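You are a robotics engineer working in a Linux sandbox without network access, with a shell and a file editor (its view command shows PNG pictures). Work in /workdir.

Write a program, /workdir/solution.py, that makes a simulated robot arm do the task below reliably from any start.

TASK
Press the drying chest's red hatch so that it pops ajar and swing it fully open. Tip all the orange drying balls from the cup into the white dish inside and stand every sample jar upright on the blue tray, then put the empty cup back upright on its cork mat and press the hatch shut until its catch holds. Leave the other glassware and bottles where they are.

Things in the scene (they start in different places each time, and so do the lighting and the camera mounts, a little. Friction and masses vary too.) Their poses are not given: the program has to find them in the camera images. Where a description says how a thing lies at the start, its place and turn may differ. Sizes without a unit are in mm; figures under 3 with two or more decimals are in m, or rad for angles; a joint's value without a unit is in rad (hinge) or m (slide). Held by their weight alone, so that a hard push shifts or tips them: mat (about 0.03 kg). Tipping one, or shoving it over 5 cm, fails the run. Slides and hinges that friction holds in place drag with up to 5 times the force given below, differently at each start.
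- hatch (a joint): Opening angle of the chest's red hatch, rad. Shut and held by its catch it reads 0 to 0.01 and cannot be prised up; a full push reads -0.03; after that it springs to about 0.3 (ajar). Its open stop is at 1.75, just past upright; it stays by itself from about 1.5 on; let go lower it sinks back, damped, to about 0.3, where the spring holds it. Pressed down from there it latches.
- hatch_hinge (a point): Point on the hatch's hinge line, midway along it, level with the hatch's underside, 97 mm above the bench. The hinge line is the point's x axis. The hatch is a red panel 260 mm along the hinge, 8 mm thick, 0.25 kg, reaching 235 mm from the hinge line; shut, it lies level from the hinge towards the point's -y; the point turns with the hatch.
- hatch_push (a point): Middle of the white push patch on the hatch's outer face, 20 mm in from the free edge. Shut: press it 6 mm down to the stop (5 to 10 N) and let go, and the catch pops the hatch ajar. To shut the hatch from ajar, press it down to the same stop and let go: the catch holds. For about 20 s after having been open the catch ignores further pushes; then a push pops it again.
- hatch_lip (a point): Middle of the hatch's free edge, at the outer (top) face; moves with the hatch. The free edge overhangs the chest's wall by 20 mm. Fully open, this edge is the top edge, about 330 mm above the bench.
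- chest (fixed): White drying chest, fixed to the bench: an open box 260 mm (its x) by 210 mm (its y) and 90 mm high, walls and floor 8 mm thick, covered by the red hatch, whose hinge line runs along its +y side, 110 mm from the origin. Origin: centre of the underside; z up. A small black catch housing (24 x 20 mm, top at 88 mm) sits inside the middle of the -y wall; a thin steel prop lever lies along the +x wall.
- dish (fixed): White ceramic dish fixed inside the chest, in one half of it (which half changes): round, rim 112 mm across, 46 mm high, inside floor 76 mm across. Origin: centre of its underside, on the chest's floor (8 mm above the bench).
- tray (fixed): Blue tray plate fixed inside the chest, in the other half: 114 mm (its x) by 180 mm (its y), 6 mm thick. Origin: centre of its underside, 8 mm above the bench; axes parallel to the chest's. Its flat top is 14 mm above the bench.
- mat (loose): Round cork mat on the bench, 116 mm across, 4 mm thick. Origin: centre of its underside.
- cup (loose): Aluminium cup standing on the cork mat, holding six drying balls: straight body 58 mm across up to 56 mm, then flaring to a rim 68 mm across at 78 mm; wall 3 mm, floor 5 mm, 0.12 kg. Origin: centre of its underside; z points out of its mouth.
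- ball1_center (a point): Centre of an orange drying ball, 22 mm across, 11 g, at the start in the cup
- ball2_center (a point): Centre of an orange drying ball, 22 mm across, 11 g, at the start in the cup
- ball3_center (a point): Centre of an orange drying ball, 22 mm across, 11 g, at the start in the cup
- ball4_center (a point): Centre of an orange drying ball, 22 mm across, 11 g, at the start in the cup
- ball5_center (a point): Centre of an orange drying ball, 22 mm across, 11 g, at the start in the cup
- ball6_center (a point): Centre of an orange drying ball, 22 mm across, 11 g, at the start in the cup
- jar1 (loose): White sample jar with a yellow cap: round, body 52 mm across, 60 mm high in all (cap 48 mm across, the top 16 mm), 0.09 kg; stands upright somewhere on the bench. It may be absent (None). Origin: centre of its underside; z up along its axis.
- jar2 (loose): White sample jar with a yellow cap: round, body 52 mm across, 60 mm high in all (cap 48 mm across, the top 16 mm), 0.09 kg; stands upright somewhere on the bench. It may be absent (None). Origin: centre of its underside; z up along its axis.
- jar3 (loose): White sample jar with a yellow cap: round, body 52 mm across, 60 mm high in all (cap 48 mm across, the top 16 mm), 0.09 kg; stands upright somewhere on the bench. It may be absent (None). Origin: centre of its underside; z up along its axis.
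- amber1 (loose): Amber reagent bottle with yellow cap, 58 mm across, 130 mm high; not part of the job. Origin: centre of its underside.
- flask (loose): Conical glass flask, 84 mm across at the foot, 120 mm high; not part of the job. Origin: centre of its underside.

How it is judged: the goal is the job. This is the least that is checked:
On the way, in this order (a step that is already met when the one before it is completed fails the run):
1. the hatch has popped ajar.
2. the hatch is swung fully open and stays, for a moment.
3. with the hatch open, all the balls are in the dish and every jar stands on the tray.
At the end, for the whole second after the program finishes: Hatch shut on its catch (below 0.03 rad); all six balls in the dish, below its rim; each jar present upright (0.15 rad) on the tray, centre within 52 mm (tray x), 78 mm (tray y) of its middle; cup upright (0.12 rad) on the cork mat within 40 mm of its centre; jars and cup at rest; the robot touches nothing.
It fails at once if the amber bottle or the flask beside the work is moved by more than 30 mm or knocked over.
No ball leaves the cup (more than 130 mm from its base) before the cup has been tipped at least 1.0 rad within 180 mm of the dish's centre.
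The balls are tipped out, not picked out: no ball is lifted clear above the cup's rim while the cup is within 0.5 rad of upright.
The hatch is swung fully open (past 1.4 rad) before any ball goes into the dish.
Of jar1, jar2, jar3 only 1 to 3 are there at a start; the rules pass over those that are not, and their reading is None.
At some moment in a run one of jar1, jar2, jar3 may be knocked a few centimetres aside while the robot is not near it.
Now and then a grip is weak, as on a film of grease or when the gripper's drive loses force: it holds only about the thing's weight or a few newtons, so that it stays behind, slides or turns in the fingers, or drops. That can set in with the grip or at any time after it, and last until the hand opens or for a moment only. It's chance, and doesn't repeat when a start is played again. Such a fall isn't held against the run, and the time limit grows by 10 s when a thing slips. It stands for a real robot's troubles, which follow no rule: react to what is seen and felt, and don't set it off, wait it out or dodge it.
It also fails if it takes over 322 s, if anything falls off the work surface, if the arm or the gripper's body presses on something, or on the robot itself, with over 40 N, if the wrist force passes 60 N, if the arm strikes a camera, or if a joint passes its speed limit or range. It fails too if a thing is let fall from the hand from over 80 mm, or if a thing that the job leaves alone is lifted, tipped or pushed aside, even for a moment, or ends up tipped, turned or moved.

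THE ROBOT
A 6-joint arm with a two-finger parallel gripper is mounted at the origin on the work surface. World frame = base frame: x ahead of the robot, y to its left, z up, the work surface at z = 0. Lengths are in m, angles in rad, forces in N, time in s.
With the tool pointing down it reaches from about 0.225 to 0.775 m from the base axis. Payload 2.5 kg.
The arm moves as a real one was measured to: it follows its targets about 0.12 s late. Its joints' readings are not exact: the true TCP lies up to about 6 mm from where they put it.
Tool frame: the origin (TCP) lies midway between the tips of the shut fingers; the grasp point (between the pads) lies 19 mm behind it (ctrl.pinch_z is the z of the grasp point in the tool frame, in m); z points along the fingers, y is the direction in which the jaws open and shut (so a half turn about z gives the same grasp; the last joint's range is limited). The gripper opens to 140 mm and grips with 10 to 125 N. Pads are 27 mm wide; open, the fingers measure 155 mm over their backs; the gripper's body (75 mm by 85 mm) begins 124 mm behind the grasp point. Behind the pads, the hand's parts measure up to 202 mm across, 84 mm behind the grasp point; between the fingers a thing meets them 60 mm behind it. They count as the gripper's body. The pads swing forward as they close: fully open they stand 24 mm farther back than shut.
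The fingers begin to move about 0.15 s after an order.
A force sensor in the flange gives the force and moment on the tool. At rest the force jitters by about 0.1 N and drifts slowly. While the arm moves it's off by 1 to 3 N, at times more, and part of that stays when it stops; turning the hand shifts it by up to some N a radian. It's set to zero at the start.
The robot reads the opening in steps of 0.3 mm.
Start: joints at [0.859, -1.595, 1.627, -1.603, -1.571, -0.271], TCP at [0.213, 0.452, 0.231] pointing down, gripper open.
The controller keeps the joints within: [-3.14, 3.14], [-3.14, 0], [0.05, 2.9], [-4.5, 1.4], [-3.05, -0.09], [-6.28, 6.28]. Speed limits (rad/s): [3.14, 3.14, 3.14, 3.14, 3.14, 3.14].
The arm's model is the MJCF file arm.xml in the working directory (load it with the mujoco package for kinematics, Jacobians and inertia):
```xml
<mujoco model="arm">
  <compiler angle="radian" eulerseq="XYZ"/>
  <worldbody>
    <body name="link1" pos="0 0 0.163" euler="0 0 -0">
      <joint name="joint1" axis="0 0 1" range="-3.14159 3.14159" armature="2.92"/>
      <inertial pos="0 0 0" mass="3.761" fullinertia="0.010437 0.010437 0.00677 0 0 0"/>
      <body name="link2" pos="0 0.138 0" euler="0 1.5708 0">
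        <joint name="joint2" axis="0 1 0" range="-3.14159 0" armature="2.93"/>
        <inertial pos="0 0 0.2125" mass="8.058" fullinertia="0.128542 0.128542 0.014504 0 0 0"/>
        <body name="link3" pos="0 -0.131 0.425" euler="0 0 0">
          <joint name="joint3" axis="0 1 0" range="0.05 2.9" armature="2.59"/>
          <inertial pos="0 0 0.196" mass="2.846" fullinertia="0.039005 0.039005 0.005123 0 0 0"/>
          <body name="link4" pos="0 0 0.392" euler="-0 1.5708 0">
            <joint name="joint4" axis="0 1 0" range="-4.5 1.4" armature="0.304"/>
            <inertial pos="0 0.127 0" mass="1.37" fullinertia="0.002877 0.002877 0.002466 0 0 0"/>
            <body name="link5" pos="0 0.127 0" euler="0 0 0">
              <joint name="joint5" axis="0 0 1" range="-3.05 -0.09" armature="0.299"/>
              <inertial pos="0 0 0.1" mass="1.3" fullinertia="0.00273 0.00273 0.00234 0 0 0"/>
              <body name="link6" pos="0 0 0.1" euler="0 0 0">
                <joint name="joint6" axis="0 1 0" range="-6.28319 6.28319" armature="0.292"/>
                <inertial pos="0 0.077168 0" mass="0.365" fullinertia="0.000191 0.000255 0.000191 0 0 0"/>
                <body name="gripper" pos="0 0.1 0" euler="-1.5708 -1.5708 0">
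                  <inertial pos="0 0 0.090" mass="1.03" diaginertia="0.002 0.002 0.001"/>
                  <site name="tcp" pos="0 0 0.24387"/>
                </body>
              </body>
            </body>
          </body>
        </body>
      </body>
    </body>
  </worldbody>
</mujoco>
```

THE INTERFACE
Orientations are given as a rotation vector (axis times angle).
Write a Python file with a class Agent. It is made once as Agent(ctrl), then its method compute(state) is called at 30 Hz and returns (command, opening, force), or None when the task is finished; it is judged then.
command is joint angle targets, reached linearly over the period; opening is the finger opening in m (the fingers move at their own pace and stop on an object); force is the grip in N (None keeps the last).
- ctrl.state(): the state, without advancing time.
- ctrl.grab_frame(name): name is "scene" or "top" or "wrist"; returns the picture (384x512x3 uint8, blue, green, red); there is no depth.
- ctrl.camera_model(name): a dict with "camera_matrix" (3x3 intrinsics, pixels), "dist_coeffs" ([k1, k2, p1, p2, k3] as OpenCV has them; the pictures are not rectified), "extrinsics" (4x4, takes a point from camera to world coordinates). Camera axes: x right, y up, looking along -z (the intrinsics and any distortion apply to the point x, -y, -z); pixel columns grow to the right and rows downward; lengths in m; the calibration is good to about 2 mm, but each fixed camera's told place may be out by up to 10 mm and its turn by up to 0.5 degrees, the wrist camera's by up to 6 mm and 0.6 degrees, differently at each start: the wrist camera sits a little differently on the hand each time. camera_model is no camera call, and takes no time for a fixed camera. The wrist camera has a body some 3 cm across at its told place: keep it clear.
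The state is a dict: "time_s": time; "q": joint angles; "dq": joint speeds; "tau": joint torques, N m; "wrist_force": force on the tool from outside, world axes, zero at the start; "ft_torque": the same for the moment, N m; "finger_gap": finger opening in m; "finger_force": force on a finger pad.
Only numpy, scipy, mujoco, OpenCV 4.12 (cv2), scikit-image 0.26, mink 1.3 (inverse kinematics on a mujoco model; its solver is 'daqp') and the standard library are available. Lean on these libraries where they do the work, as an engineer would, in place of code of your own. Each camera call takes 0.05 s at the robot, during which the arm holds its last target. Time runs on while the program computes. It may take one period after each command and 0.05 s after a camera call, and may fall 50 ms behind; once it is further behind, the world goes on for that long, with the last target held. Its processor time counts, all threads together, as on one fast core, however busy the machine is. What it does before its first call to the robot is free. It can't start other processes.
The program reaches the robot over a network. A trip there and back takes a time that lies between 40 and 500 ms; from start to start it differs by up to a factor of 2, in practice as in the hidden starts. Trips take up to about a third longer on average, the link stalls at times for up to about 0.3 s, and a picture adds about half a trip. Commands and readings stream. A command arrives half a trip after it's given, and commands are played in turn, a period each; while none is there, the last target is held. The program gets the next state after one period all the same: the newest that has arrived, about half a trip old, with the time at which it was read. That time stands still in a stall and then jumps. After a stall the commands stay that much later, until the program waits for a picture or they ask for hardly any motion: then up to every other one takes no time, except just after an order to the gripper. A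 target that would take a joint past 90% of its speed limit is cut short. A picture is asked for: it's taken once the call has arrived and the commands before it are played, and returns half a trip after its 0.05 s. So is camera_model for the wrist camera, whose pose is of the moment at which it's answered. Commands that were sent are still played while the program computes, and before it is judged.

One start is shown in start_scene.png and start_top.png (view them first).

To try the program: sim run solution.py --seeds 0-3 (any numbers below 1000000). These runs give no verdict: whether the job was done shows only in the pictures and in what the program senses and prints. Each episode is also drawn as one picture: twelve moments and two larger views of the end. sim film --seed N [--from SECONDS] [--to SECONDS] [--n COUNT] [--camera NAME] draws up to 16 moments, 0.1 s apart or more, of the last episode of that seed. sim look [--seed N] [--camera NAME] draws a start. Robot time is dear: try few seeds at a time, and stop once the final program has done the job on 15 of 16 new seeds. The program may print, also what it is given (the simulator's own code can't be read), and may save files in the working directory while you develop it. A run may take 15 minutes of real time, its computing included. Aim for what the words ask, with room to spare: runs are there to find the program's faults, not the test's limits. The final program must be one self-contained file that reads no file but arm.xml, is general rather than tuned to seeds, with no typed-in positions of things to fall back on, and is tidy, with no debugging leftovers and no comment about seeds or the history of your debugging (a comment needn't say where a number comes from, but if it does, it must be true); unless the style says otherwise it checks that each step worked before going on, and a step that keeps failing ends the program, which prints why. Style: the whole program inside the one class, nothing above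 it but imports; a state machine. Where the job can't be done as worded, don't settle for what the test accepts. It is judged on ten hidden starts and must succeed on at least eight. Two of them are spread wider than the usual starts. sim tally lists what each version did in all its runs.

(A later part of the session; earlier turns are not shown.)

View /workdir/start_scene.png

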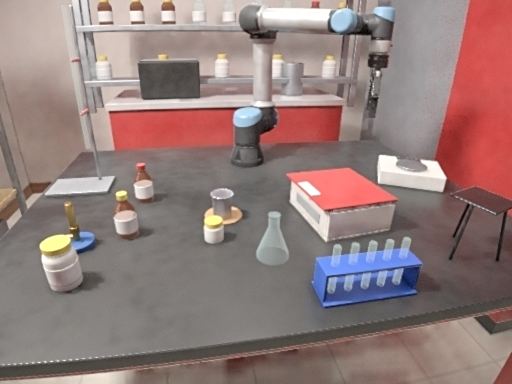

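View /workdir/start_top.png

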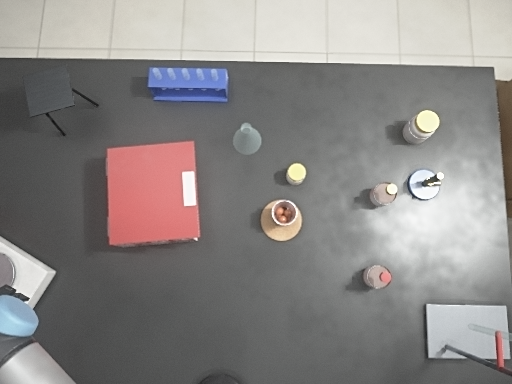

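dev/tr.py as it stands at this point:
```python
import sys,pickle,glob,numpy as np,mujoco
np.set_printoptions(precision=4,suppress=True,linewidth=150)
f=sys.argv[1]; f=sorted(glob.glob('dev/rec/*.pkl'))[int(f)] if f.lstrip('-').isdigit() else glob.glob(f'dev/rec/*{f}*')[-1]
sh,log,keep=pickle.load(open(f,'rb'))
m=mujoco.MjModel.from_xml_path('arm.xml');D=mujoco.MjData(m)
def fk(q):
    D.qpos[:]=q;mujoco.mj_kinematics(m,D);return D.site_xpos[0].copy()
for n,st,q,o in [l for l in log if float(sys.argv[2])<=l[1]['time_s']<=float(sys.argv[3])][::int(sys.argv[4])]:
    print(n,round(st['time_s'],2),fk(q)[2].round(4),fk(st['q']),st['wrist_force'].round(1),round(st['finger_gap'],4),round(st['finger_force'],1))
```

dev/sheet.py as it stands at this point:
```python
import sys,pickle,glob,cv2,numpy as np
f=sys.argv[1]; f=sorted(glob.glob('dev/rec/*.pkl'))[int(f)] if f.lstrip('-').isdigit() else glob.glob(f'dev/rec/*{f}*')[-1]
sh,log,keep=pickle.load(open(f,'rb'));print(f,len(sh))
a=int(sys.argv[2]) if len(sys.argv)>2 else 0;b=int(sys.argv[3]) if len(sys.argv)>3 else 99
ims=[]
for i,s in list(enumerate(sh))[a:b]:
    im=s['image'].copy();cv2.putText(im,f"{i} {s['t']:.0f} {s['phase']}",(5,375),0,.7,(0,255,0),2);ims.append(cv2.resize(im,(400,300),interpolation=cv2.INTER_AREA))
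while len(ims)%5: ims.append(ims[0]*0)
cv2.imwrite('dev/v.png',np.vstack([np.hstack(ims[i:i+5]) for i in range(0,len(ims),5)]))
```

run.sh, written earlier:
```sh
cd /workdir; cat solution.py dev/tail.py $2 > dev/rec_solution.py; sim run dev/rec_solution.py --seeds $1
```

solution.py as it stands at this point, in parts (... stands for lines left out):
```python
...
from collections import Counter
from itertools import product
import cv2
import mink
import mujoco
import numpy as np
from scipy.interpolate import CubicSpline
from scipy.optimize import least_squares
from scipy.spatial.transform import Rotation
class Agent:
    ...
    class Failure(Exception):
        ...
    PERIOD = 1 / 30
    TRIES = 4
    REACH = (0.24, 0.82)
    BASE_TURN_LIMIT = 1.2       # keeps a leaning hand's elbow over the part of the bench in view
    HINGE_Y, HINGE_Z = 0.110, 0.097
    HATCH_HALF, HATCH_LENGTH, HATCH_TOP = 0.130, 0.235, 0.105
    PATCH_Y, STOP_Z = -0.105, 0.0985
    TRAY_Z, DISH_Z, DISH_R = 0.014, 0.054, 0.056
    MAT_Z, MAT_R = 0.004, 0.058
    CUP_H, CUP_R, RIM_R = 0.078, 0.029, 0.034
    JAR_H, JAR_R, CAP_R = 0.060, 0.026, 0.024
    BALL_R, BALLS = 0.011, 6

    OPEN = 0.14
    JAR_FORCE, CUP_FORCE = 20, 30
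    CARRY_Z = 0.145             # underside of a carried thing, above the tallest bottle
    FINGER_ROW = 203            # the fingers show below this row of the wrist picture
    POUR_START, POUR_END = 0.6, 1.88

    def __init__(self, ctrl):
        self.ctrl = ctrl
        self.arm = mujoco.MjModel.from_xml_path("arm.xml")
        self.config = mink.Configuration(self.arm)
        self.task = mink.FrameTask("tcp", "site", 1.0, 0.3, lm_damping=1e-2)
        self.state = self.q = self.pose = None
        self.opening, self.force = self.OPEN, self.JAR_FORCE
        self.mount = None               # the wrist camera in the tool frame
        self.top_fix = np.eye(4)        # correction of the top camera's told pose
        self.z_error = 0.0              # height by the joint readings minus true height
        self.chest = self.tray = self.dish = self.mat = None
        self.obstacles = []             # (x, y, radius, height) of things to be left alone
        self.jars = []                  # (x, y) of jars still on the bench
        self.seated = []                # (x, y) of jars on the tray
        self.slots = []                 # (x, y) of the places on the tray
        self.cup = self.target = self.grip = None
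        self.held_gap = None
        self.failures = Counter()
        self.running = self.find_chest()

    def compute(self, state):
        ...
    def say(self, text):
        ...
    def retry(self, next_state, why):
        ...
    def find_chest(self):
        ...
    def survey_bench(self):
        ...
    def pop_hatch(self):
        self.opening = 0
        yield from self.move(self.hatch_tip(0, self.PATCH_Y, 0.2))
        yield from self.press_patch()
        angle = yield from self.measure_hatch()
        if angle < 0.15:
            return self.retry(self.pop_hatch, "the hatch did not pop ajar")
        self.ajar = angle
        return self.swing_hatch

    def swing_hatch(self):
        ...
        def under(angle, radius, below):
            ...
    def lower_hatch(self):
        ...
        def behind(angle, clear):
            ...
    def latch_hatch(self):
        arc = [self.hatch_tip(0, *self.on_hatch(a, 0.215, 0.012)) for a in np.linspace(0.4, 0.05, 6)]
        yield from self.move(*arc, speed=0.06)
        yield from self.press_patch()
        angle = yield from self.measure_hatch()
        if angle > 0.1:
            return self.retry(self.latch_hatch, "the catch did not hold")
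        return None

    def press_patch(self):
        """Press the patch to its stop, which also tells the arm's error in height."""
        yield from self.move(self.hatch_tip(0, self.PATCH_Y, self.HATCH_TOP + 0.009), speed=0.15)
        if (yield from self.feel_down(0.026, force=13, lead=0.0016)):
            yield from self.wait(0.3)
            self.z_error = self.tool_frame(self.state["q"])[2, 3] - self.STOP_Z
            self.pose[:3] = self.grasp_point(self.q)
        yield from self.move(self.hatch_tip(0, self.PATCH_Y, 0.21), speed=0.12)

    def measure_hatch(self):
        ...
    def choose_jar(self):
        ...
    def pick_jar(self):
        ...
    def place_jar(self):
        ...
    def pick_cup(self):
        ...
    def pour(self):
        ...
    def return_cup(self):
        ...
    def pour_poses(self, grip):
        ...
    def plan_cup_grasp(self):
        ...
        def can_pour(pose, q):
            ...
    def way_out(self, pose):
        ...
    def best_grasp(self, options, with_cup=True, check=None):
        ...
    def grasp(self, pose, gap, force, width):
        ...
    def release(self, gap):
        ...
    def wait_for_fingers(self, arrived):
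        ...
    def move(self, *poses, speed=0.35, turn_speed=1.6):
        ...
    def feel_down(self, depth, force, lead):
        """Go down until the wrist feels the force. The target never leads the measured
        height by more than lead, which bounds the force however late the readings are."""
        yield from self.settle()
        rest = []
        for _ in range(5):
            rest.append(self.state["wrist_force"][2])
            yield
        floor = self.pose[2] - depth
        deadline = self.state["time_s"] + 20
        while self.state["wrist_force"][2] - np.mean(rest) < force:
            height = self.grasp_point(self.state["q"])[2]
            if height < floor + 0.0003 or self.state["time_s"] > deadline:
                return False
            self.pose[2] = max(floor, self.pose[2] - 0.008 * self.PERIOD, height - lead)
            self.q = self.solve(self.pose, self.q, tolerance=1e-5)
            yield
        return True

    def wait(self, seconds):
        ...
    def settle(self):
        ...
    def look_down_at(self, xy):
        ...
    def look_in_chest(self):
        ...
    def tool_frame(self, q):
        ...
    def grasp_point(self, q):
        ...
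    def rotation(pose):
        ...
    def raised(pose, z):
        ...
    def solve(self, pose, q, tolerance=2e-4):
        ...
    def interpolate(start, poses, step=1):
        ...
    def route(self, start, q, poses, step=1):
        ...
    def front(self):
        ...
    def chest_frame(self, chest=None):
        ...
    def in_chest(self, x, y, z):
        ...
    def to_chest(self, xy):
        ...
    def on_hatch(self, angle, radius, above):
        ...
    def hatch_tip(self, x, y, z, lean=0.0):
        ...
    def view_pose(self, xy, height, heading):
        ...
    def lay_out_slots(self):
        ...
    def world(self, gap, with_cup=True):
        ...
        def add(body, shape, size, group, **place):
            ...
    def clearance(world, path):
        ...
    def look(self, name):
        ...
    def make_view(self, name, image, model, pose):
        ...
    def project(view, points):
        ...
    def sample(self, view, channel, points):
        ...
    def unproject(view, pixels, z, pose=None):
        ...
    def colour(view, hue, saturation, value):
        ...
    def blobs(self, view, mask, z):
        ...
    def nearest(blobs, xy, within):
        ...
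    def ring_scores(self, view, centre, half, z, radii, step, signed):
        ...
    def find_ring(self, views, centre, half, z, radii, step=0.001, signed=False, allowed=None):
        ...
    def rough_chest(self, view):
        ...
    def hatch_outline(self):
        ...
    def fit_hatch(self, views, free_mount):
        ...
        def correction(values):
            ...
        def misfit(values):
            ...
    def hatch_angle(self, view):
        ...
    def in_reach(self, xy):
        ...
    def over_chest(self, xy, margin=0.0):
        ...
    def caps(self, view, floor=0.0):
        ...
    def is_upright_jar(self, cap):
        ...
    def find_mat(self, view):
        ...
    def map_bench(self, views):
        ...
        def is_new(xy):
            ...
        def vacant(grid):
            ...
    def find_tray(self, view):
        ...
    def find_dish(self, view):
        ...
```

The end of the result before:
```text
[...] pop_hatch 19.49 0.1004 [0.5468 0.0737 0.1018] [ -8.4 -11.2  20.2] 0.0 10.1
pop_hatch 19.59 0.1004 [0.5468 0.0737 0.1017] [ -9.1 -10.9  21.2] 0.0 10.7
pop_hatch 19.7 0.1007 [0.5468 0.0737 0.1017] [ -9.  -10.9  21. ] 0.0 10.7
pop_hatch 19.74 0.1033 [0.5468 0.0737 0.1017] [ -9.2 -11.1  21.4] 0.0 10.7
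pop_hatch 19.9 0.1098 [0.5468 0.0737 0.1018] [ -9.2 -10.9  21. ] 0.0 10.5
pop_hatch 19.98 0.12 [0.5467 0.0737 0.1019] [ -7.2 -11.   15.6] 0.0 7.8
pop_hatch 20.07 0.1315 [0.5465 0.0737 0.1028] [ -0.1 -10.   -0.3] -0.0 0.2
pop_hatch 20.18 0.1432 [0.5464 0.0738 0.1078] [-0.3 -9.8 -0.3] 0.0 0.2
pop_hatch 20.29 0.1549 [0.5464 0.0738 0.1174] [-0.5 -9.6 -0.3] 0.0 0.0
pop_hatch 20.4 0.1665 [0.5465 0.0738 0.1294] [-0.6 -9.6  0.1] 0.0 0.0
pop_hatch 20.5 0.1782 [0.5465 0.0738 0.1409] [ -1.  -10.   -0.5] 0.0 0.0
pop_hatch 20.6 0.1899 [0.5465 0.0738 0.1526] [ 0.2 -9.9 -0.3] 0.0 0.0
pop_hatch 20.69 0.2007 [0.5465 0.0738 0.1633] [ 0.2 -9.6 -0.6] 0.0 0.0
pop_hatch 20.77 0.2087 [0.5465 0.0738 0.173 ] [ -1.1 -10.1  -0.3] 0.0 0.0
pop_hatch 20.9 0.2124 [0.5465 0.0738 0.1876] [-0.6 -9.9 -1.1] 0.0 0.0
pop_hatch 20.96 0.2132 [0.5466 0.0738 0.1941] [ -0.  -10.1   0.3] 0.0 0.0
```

```bash
cd /workdir; sim film --seed 0 --from 18.5 --to 23 --n 12 --camera scene;  python dev/tr.py -1 20.9 23 6;python dev/tr.py -1 27.5 31 4
```

```text
picture: /workdir/pics/part_0_0.png
pop_hatch 20.9 0.2124 [0.5465 0.0738 0.1876] [-0.6 -9.9 -1.1] 0.0 0.0
pop_hatch 21.1 0.2132 [0.5466 0.0738 0.2068] [-0.1 -9.5  0.4] 0.0 0.0
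pop_hatch 21.29 0.2155 [0.5465 0.0738 0.2128] [-0.4 -9.3 -0.2] 0.0 0.0
pop_hatch 21.48 0.2282 [0.5466 0.0746 0.2134] [ -0.8 -10.1  -0.4] 0.0 0.0
pop_hatch 21.7 0.241 [0.55   0.0968 0.2199] [ -1.2 -11.7  -0.4] 0.0 0.0
pop_hatch 21.89 0.2432 [0.5574 0.1446 0.2339] [-0.2 -9.8 -0.1] 0.0 0.0
pop_hatch 22.09 0.2432 [0.5614 0.1734 0.242 ] [-0.4 -9.3  0.4] 0.0 0.0
pop_hatch 22.15 0.2432 [0.5617 0.176  0.2427] [-0.5 -9.2 -0.3] 0.0 0.0
pop_hatch 22.79 0.2429 [0.562  0.1777 0.2432] [-0.6 -9.7 -0.3] 0.0 0.0
pop_hatch 27.52 0.1085 [0.5465 0.0738 0.1101] [-0.2 -9.4  0.4] 0.0 0.0
pop_hatch 27.64 0.1077 [0.5464 0.0738 0.1093] [-0.7 -9.6  0. ] 0.0 0.0
pop_hatch 27.81 0.1072 [0.5465 0.0738 0.1088] [-0.8 -9.7  1.2] -0.0 0.4
pop_hatch 27.95 0.1066 [0.5465 0.0738 0.1082] [ -1.1 -10.2   1.4] -0.0 0.5
pop_hatch 28.09 0.1059 [0.5465 0.0738 0.1075] [-0.9 -9.9  1. ] -0.0 0.5
pop_hatch 28.21 0.1055 [0.5465 0.0738 0.1071] [-1.  -9.8  1. ] -0.0 0.5
pop_hatch 28.36 0.1048 [0.5465 0.0737 0.1064] [ -0.8 -10.1   1.4] -0.0 0.5
pop_hatch 28.42 0.1045 [0.5465 0.0737 0.1061] [ -1.2 -10.1   1.5] -0.0 0.5
pop_hatch 28.42 0.1045 [0.5465 0.0737 0.1061] [ -1.2 -10.1   1.5] -0.0 0.5
pop_hatch 28.7 0.1037 [0.5465 0.0737 0.1052] [ -0.5 -10.3   1.1] -0.0 0.5
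pop_hatch 28.86 0.1034 [0.5465 0.0737 0.105 ] [ -0.7 -10.    1.3] -0.0 0.5
pop_hatch 29.02 0.103 [0.5465 0.0737 0.1046] [ -0.5 -10.3   1.7] -0.0 0.5
pop_hatch 29.13 0.1024 [0.5465 0.0737 0.104 ] [ -0.8 -10.7   1.5] -0.0 0.5
pop_hatch 29.27 0.1017 [0.5465 0.0737 0.1033] [ -0.7 -10.7   1.1] -0.0 0.5
pop_hatch 29.43 0.1011 [0.5465 0.0737 0.1027] [ -0.9 -10.5   1.4] -0.0 0.6
pop_hatch 29.54 0.1006 [0.5465 0.0737 0.1022] [ -2.2 -10.4   5. ] 0.0 2.6
pop_hatch 29.69 0.1004 [0.5467 0.0737 0.102 ] [ -5.3 -10.8  12.6] 0.0 6.4
pop_hatch 29.81 0.1004 [0.5467 0.0737 0.1018] [ -7.5 -10.4  17.8] 0.0 8.8
pop_hatch 29.96 0.1004 [0.5468 0.0737 0.1018] [ -9.  -10.6  21. ] 0.0 10.5
pop_hatch 30.07 0.1005 [0.5468 0.0737 0.1017] [ -9.3 -10.7  21.6] 0.0 10.8
pop_hatch 30.15 0.1033 [0.5468 0.0737 0.1017] [ -9.5 -10.9  21.7] 0.0 10.8
pop_hatch 30.36 0.1129 [0.5468 0.0737 0.1017] [ -9.4 -10.9  21.4] 0.0 10.7
pop_hatch 30.44 0.1276 [0.5468 0.0737 0.1017] [ -9.2 -10.8  21.6] 0.0 10.7
pop_hatch 30.59 0.1432 [0.5466 0.0737 0.1021] [ -4.1 -10.4   7.8] 0.0 3.9
pop_hatch 30.76 0.1588 [0.5464 0.0738 0.1084] [-0.7 -9.2  0. ] 0.0 0.2
pop_hatch 30.86 0.1743 [0.5464 0.0738 0.1174] [-1.  -9.4 -0.6] 0.0 0.0
pop_hatch 30.97 0.1899 [0.5465 0.0738 0.1293] [-0.8 -9.8 -0.2] 0.0 0.0
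```

View /workdir/pics/part_0_0.png

```bash
cd /workdir; python dev/tr.py -1 36.5 41 5;python dev/tr.py -1 46.5 51 5
```

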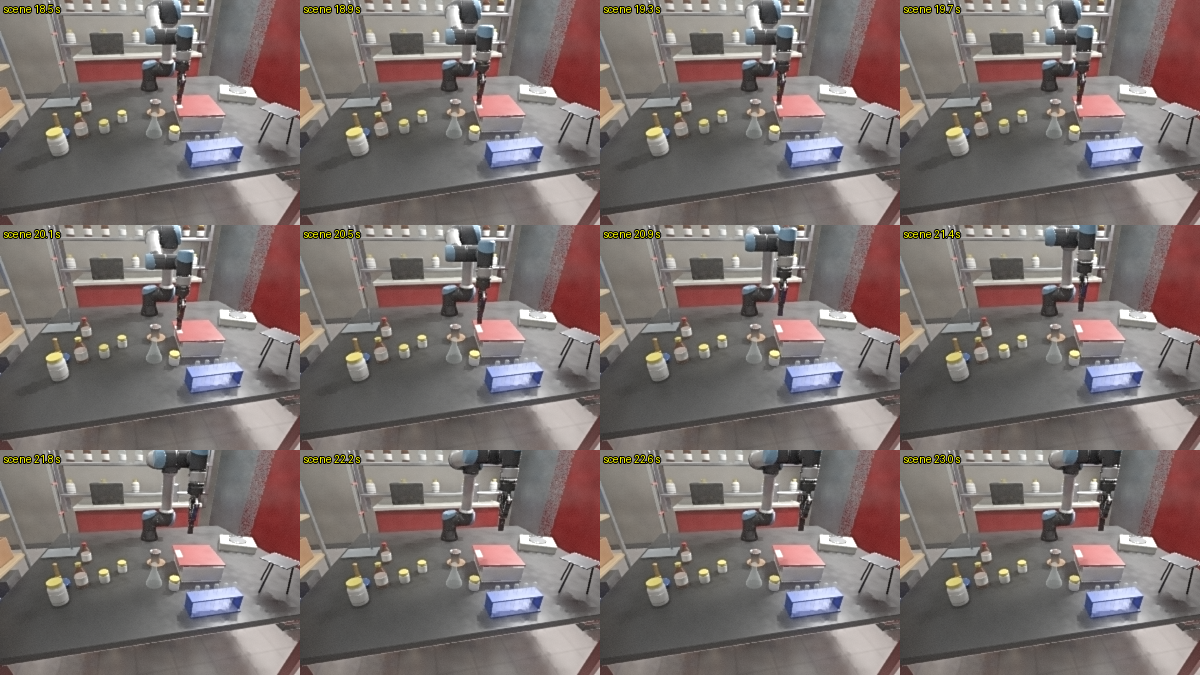

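```text
pop_hatch 36.52 0.1131 [0.5465 0.0738 0.1147] [-0.3 -9.7  0.1] 0.0 0.0
pop_hatch 36.7 0.1123 [0.5465 0.0738 0.1139] [-0.8 -9.6  0.5] 0.0 0.0
pop_hatch 36.86 0.1117 [0.5465 0.0738 0.1131] [-0.7 -9.8  0.5] 0.0 0.0
pop_hatch 37.02 0.1107 [0.5464 0.0738 0.1123] [-0.3 -9.5  0.1] 0.0 0.0
pop_hatch 37.2 0.1101 [0.5465 0.0738 0.1116] [ -0.3 -10.3   0.3] 0.0 0.0
pop_hatch 37.36 0.1092 [0.5464 0.0738 0.1108] [ -0.2 -10.    0.3] 0.0 0.0
pop_hatch 37.51 0.1086 [0.5465 0.0738 0.1102] [ -0.3 -10.1   0.2] 0.0 0.0
pop_hatch 37.67 0.1078 [0.5465 0.0738 0.1094] [ -0.5 -10.2   0.4] 0.0 0.0
pop_hatch 37.87 0.107 [0.5465 0.0738 0.1086] [ -1.1 -10.1   1.3] -0.0 0.5
pop_hatch 38.02 0.1063 [0.5465 0.0738 0.1079] [-1.2 -9.9  1.4] -0.0 0.5
pop_hatch 38.14 0.1057 [0.5465 0.0738 0.1073] [ -1.1 -10.3   1.1] -0.0 0.5
pop_hatch 38.37 0.1047 [0.5465 0.0737 0.1063] [ -0.2 -10.7   1.4] -0.0 0.5
pop_hatch 38.52 0.1042 [0.5465 0.0737 0.1058] [ -0.5 -10.3   1.4] -0.0 0.5
pop_hatch 38.68 0.1034 [0.5465 0.0737 0.1049] [ -0.4 -10.3   1.2] -0.0 0.5
pop_hatch 38.81 0.1028 [0.5465 0.0737 0.1044] [ -0.7 -10.4   1. ] -0.0 0.5
pop_hatch 39.03 0.1018 [0.5465 0.0737 0.1034] [ -0.6 -10.4   1. ] -0.0 0.5
pop_hatch 39.2 0.1014 [0.5465 0.0737 0.103 ] [ -1.1 -10.1   1.1] -0.0 0.5
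pop_hatch 39.37 0.1006 [0.5465 0.0737 0.1022] [ -2.1 -10.3   5.3] 0.0 2.6
pop_hatch 39.52 0.1004 [0.5466 0.0737 0.102 ] [ -5.  -10.4  11.8] 0.0 5.8
pop_hatch 39.69 0.1004 [0.5467 0.0737 0.1018] [ -8.1 -10.5  19.4] 0.0 9.6
pop_hatch 39.86 0.1004 [0.5468 0.0737 0.1017] [ -9.3 -10.4  21.9] 0.0 10.7
pop_hatch 39.98 0.1012 [0.5468 0.0737 0.1017] [ -9.3 -10.5  21.8] 0.0 10.8
pop_hatch 40.17 0.1098 [0.5468 0.0737 0.1017] [ -9.2 -10.4  22. ] 0.0 10.7
pop_hatch 40.33 0.1276 [0.5466 0.0737 0.1023] [ -2.4 -10.3   3.1] 0.0 1.7
pop_hatch 40.51 0.1471 [0.5464 0.0738 0.1103] [ -0.4 -10.2  -0.7] 0.0 0.0
pop_hatch 40.69 0.1665 [0.5465 0.0738 0.1293] [ -0.3 -10.5  -0. ] 0.0 0.0
pop_hatch 40.83 0.186 [0.5465 0.0738 0.1458] [-1.2 -9.6 -0.1] 0.0 0.0
pop_hatch 46.52 0.1118 [0.5464 0.0738 0.1134] [-0.7 -9.7 -0.1] 0.0 0.0
pop_hatch 46.67 0.1111 [0.5465 0.0738 0.1127] [-0.6 -9.6 -0. ] 0.0 0.0
pop_hatch 46.86 0.1103 [0.5465 0.0738 0.1119] [-0.1 -9.7  0.4] 0.0 0.0
pop_hatch 46.98 0.1098 [0.5465 0.0738 0.1114] [-0.3 -9.4  0.2] 0.0 0.0
pop_hatch 47.19 0.1089 [0.5465 0.0738 0.1104] [-0.3 -9.2  0.1] 0.0 0.0
pop_hatch 47.33 0.1083 [0.5464 0.0738 0.1099] [-0.7 -9.2  0.3] 0.0 0.0
pop_hatch 47.52 0.1073 [0.5465 0.0738 0.1089] [-0.5 -9.6  0.6] -0.0 0.4
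pop_hatch 47.68 0.1068 [0.5465 0.0738 0.1084] [-1.  -9.8  1.5] -0.0 0.5
pop_hatch 47.84 0.106 [0.5465 0.0738 0.1076] [-0.7 -9.8  1.2] -0.0 0.5
pop_hatch 48.0 0.1053 [0.5465 0.0738 0.1069] [ -0.6 -10.2   1.2] -0.0 0.5
pop_hatch 48.17 0.1046 [0.5465 0.0737 0.1062] [ -1.  -10.6   1. ] -0.0 0.5
pop_hatch 48.34 0.1038 [0.5465 0.0737 0.1054] [ -0.7 -10.4   1.1] -0.0 0.5
pop_hatch 48.51 0.1031 [0.5465 0.0737 0.1047] [ -0.9 -10.7   1.5] -0.0 0.5
pop_hatch 48.69 0.1023 [0.5465 0.0737 0.1039] [ -0.4 -10.4   1.5] -0.0 0.5
pop_hatch 48.86 0.1016 [0.5465 0.0737 0.1032] [ -0.7 -10.4   1.6] -0.0 0.5
pop_hatch 48.99 0.1009 [0.5465 0.0737 0.1025] [ -0.7 -10.5   2. ] -0.0 0.9
pop_hatch 49.18 0.1005 [0.5466 0.0737 0.1021] [ -4.1 -10.3   9.4] 0.0 4.6
pop_hatch 49.35 0.1004 [0.5467 0.0737 0.1019] [ -7.2 -10.4  17.4] 0.0 8.6
pop_hatch 49.52 0.1004 [0.5468 0.0737 0.1018] [ -8.9 -10.8  21.6] 0.0 10.5
pop_hatch 49.68 0.1007 [0.5468 0.0737 0.1017] [ -9.3 -10.5  21.8] 0.0 10.7
pop_hatch 49.86 0.1072 [0.5468 0.0737 0.1017] [ -9.2 -10.7  21.7] 0.0 10.7
pop_hatch 50.01 0.1238 [0.5467 0.0737 0.102 ] [ -6.1 -10.4  13.1] 0.0 6.5
pop_hatch 50.17 0.1432 [0.5464 0.0738 0.1067] [-0.2 -9.5 -0.6] 0.0 0.2
pop_hatch 50.36 0.1627 [0.5464 0.0738 0.1237] [ -0.4 -10.   -0.7] 0.0 0.0
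pop_hatch 50.48 0.1821 [0.5465 0.0738 0.1371] [-1.1 -9.6 -0.7] 0.0 0.0
pop_hatch 50.69 0.2007 [0.5465 0.0738 0.1623] [-0.2 -9.1 -0.6] 0.0 0.0
pop_hatch 50.73 0.2116 [0.5465 0.0738 0.1672] [-0.4 -9.   0.4] 0.0 0.0
```

```bash
cd /workdir; cat > dev/x_press.py <<'E'
_B2=Agent
class Agent(_B2):
    def survey_bench(s):
        s.opening=0
        yield from s.move(s.hatch_tip(0,s.PATCH_Y,.2))
        for force,lead,dwell,slow in PLAN:
            yield from s.move(s.hatch_tip(0, s.PATCH_Y, s.HATCH_TOP + 0.009), speed=0.15)
            yield from s.feel_down(0.026, force=force, lead=lead)
            yield from s.wait(dwell)
            if slow: yield from s.move(s.raised(s.pose,s.pose[2]+.012),speed=slow)
            yield from s.move(s.hatch_tip(0, s.PATCH_Y, 0.21), speed=0.12)
            a=yield from s.measure_hatch(); s.say(f'{force,lead,dwell,slow} -> {a:.2f}')
            if a>.15: return None
PLAN=[(13,.0016,2.0,0),(13,.0016,.3,.01),(25,.0024,.3,0),(25,.0024,2,.01)]
E
time bash dev/run.sh 0 dev/x_press.py
```

```text
seed 0: ran (38.83 s)
  peaks (forces smoothed over 0.04 s; joint_speed as a share of its limit): {'wrist_N': 37.23, 'joint_speed': 0.52}
  printed:
       fit [ 0.5708  0.1812 -0.1516] [0. 0. 0.] [0. 0. 0.] 1.0
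       fit [ 0.562   0.1777 -0.1483] [-2.6  4.4 -3. ] [ 0.08 -0.3  -0.49] 1.0
       7.8 s  survey_bench
       angle 0.0 z_err 0.0
      18.7 s  (13, 0.0016, 2.0, 0) -> 0.00
       angle 0.0 z_err 0.0
      29.1 s  (13, 0.0016, 0.3, 0.01) -> 0.00
       angle 0.29 z_err 0.0
      37.3 s  (25, 0.0024, 0.3, 0) -> 0.29
      37.3 s  done
seed 0 drawn, picture: /workdir/pics/film_4_0.png
1 run

real	1m32.720s
user	0m0.069s
sys	0m0.026s
```

```bash
cd /workdir; python dev/tr.py -1 32.5 35.3 2; python dev/tr.py -1 13.5 16.5 5
```

```text
survey_bench 32.52 0.107 [0.5465 0.0738 0.1092] [-0.4 -9.6  0.2] -0.0 0.0
survey_bench 32.58 0.1065 [0.5465 0.0738 0.1088] [-0.6 -9.7  1. ] -0.0 0.4
survey_bench 32.65 0.1061 [0.5465 0.0738 0.1085] [ -0.7 -10.4   1.3] -0.0 0.5
survey_bench 32.7 0.1059 [0.5465 0.0738 0.1083] [ -0.7 -10.1   1.4] -0.0 0.5
survey_bench 32.77 0.1056 [0.5465 0.0738 0.108 ] [ -0.7 -10.1   1.4] -0.0 0.5
survey_bench 32.85 0.105 [0.5465 0.0738 0.1074] [ -1.5 -10.3   1.4] -0.0 0.5
survey_bench 32.9 0.1046 [0.5465 0.0738 0.107 ] [ -1.2 -10.1   1.5] -0.0 0.5
survey_bench 32.97 0.1041 [0.5465 0.0738 0.1065] [ -1.1 -10.4   1.3] -0.0 0.5
survey_bench 33.04 0.1037 [0.5465 0.0737 0.1061] [ -1.  -10.2   1.3] -0.0 0.5
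survey_bench 33.12 0.1033 [0.5465 0.0737 0.1057] [ -0.8 -10.    1.7] -0.0 0.5
survey_bench 33.19 0.1028 [0.5465 0.0737 0.1052] [ -0.4 -10.2   1.7] -0.0 0.5
survey_bench 33.24 0.1024 [0.5465 0.0737 0.1048] [ -0.5 -10.3   1.2] -0.0 0.5
survey_bench 33.31 0.102 [0.5465 0.0737 0.1044] [ -0.5 -10.1   1.3] -0.0 0.5
survey_bench 33.37 0.1016 [0.5465 0.0737 0.104 ] [ -0.6 -10.6   1.6] -0.0 0.5
survey_bench 33.46 0.1011 [0.5465 0.0737 0.1033] [ -0.6 -10.    1.3] -0.0 0.5
survey_bench 33.52 0.1005 [0.5465 0.0737 0.1029] [ -0.9 -10.2   1.3] -0.0 0.6
survey_bench 33.58 0.1002 [0.5465 0.0737 0.1026] [ -1.1 -10.4   1.9] -0.0 0.8
survey_bench 33.65 0.0998 [0.5465 0.0737 0.1022] [ -1.8 -10.4   5.4] 0.0 2.7
survey_bench 33.71 0.0997 [0.5466 0.0737 0.1021] [ -3.9 -10.6   9.8] 0.0 4.9
survey_bench 33.79 0.0995 [0.5467 0.0737 0.1019] [ -6.9 -10.8  17.1] 0.0 8.4
survey_bench 33.84 0.0994 [0.5468 0.0737 0.1018] [ -8.4 -10.9  20.9] 0.0 10.4
survey_bench 33.9 0.0993 [0.5468 0.0736 0.1017] [-10.2 -11.   24.9] 0.0 12.3
survey_bench 33.99 0.0993 [0.5469 0.0736 0.1015] [-12.4 -11.2  29.5] 0.0 14.8
survey_bench 34.02 0.0993 [0.5469 0.0736 0.1015] [-13.3 -10.9  30.8] 0.0 15.3
survey_bench 34.08 0.0993 [0.5469 0.0736 0.1015] [-13.9 -10.9  32.2] 0.0 16.0
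survey_bench 34.18 0.0993 [0.5469 0.0736 0.1014] [-14.8 -10.9  34.2] 0.0 17.0
survey_bench 34.24 0.0993 [0.5469 0.0736 0.1014] [-14.8 -11.   34.6] 0.0 17.1
survey_bench 34.33 0.0994 [0.5469 0.0736 0.1014] [-15.1 -11.1  34.4] 0.0 17.2
survey_bench 34.39 0.1001 [0.5469 0.0736 0.1014] [-15.  -11.1  34.6] 0.0 17.2
survey_bench 34.39 0.1022 [0.5469 0.0736 0.1014] [-15.  -11.1  34.6] 0.0 17.2
survey_bench 34.39 0.1061 [0.5469 0.0736 0.1014] [-15.  -11.1  34.6] 0.0 17.2
survey_bench 34.59 0.112 [0.5469 0.0736 0.1014] [-15.  -11.1  34.3] 0.0 17.1
survey_bench 34.64 0.1191 [0.5469 0.0736 0.1014] [-14.8 -11.3  34.2] 0.0 17.1
survey_bench 34.73 0.1269 [0.5469 0.0736 0.1014] [-14.3 -11.   33. ] 0.0 16.5
survey_bench 34.79 0.1349 [0.5468 0.0737 0.1016] [-11.5 -10.8  25.5] 0.0 12.7
survey_bench 34.83 0.1428 [0.5467 0.0737 0.1019] [ -8.3 -10.9  17.2] 0.0 8.5
survey_bench 34.92 0.1507 [0.5464 0.0738 0.1036] [-0.1 -9.7 -0.6] 0.0 0.2
survey_bench 34.99 0.1586 [0.5464 0.0738 0.1081] [-0.3 -9.5 -1.1] 0.0 0.2
survey_bench 35.06 0.1665 [0.5464 0.0739 0.114 ] [-0.3 -9.6 -0.8] 0.0 0.2
survey_bench 35.12 0.1744 [0.5464 0.0739 0.1211] [ 0.  -9.9 -0.3] 0.0 0.1
survey_bench 35.18 0.1823 [0.5465 0.0739 0.1277] [-0.8 -9.4  0.5] 0.0 0.1
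survey_bench 35.25 0.1901 [0.5465 0.0739 0.1356] [ -1.  -10.1   0.8] 0.0 0.1
survey_bench 35.3 0.1973 [0.5465 0.0739 0.1415] [-1.7 -9.6  1.2] 0.0 0.1
survey_bench 13.51 0.1005 [0.5466 0.0737 0.1021] [ -3.6 -10.5   7.9] 0.0 3.8
survey_bench 13.66 0.1004 [0.5467 0.0737 0.102 ] [ -5.5 -11.   12.8] 0.0 6.3
survey_bench 13.85 0.1004 [0.5468 0.0737 0.1018] [ -8.7 -10.9  20.1] 0.0 10.0
survey_bench 13.98 0.1004 [0.5468 0.0737 0.1018] [ -9.4 -10.9  21.5] 0.0 10.6
survey_bench 14.18 0.1004 [0.5468 0.0737 0.1018] [ -9.6 -10.7  21.5] 0.0 10.7
survey_bench 14.35 0.1004 [0.5468 0.0737 0.1018] [ -9.5 -11.   21.7] 0.0 10.7
survey_bench 14.52 0.1004 [0.5468 0.0737 0.1018] [ -9.7 -10.8  21.5] 0.0 10.7
survey_bench 14.68 0.1004 [0.5468 0.0737 0.1018] [ -9.6 -10.8  21.4] 0.0 10.7
survey_bench 14.85 0.1004 [0.5468 0.0737 0.1018] [ -9.5 -11.1  21.7] 0.0 10.7
survey_bench 14.98 0.1004 [0.5468 0.0736 0.1018] [ -9.6 -10.8  21.5] 0.0 10.7
survey_bench 15.18 0.1004 [0.5468 0.0737 0.1018] [ -9.6 -10.8  21.5] 0.0 10.7
survey_bench 15.35 0.1004 [0.5468 0.0737 0.1018] [ -9.5 -11.1  21.7] 0.0 10.7
survey_bench 15.51 0.1004 [0.5468 0.0736 0.1018] [ -9.6 -11.   21.4] 0.0 10.7
survey_bench 15.68 0.1004 [0.5468 0.0736 0.1018] [ -9.3 -11.   21.7] 0.0 10.7
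survey_bench 15.82 0.1012 [0.5468 0.0736 0.1018] [ -9.5 -10.9  21.4] 0.0 10.7
survey_bench 16.01 0.1099 [0.5468 0.0736 0.1018] [ -9.4 -10.8  21.5] 0.0 10.6
survey_bench 16.18 0.1278 [0.5465 0.0737 0.1024] [ -1.7 -10.6   1.2] 0.0 0.7
survey_bench 16.34 0.1474 [0.5464 0.0738 0.109 ] [-0.1 -9.8 -0.2] 0.0 0.2
survey_bench 16.5 0.1669 [0.5464 0.0738 0.1238] [-0.3 -9.5 -0.4] 0.0 0.0
```

```bash
cd /workdir; python - <<'E'
s=open('solution.py').read()
s=s.replace('''        yield from self.press_patch()
        angle = yield from self.measure_hatch()
        if angle < 0.15:''','''        yield from self.press_patch("pop")
        angle = yield from self.measure_hatch()
        if angle < 0.15:''').replace("yield from self.press_patch()",'yield from self.press_patch("latch")')
s=s.replace('''    def press_patch(self):
        """Press the patch to its stop, which also tells the arm's error in height."""
''','''    def press_patch(self, purpose):
        """Press the patch to its stop, harder at each try. The stop also tells the arm's
        error in height."""
        force = self.PRESS_FORCES[min(self.presses[purpose], len(self.PRESS_FORCES) - 1)]
        self.presses[purpose] += 1
''').replace("force=13, lead=0.0016","force, lead=0.0016")
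s=s.replace("    JAR_FORCE, CUP","    PRESS_FORCES = (13, 29, 35, 40)\n    JAR_FORCE, CUP").replace("self.failures = Counter()","self.failures, self.presses = Counter(), Counter()")
s=s.replace('''        while self.state["wrist_force"][2] - np.mean(rest) < force:
''','''        while (felt := self.state["wrist_force"][2] - np.mean(rest)) < force:
            if felt > 8:
                lead += 0.0005 * self.PERIOD
''')
open('solution.py','w').write(s)
E
time bash dev/run.sh 2-3; python dev/sheet.py -1
```

View /workdir/dev/v.png

```text
seed 2: ran (101.78 s, 1.38 s of it while the program computed)
  peaks (forces smoothed over 0.04 s; joint_speed as a share of its limit): {'wrist_N': 34.05, 'joint_speed': 0.53}
  printed:
       fit [ 0.5531  0.1838 -0.1228] [0. 0. 0.] [0. 0. 0.] 0.97
       fit [ 0.5434  0.1792 -0.1253] [-1.1  4.  -0.3] [0.09 0.23 0.11] 1.0
       7.8 s  survey_bench
      12.5 s  flask [ 0.717 -0.075] 0.30 jars [[0.565, -0.378], [0.549, -0.025], [0.477, -0.444]]
      12.5 s  pop_hatch
       angle 0.0 z_err 0.0031
      23.0 s  retrying: the hatch did not pop ajar
      23.0 s  pop_hatch
       angle 0.3 z_err 0.0029
      33.5 s  swing_hatch
       tray [0.0656 0.0001] dish [-0.0626  0.0004]
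      42.9 s  choose_jar
      42.9 s  pick_jar
      45.2 s  grasp [ 0.549 -0.028  0.032 -1.696  0.   ] gap 0.08 room 0.025
      49.6 s  place_jar
      59.4 s  choose_jar
      59.4 s  pick_jar
      63.6 s  grasp [ 0.537 -0.342  0.032 -2.743  0.   ] gap 0.08 room 0.011
      68.6 s  place_jar
      78.8 s  choose_jar
      78.8 s  pick_jar
      81.8 s  grasp [ 0.477 -0.442  0.032 -1.696  0.   ] gap 0.08 room 0.025
      85.8 s  place_jar
      97.0 s  choose_jar
      97.0 s  pick_cup
      99.3 s  giving up: there is no room to grasp
seed 3: ran (48.53 s, 0.29 s of it while the program computed)
  peaks (forces smoothed over 0.04 s; joint_speed as a share of its limit): {'wrist_N': 34.25, 'joint_speed': 0.54}
  printed:
       fit [0.5361 0.1723 0.0243] [0. 0. 0.] [0. 0. 0.] 0.97
       fit [0.5347 0.176  0.0215] [-1.2  0.6 -4.6] [ 0.18 -0.21 -0.26] 1.0
       7.5 s  survey_bench
      12.1 s  flask [ 0.768 -0.034] 0.20 jars [[0.622, -0.205], [0.694, -0.099], [0.493, -0.338]]
      12.1 s  pop_hatch
       angle 0.0 z_err 0.0032
      21.9 s  retrying: the hatch did not pop ajar
      21.9 s  pop_hatch
       angle 0.29 z_err 0.0029
      31.8 s  swing_hatch
       tray [0.0651 0.    ] dish [-0.0641 -0.    ]
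      41.1 s  choose_jar
      41.1 s  pick_jar
      44.5 s  retrying: lost sight of a jar
      44.5 s  pick_jar
      45.3 s  retrying: lost sight of a jar
      45.3 s  pick_jar
      46.2 s  retrying: lost sight of a jar
      46.2 s  pick_jar
      47.1 s  giving up: lost sight of a jar
seed 2 drawn, picture: /workdir/pics/film_6_2.png
seed 3 drawn, picture: /workdir/pics/film_6_3.png
2 run
dev/rec/1799221026_0.5434.pkl 20

real	4m9.943s
user	0m0.068s
sys	0m0.023s
```

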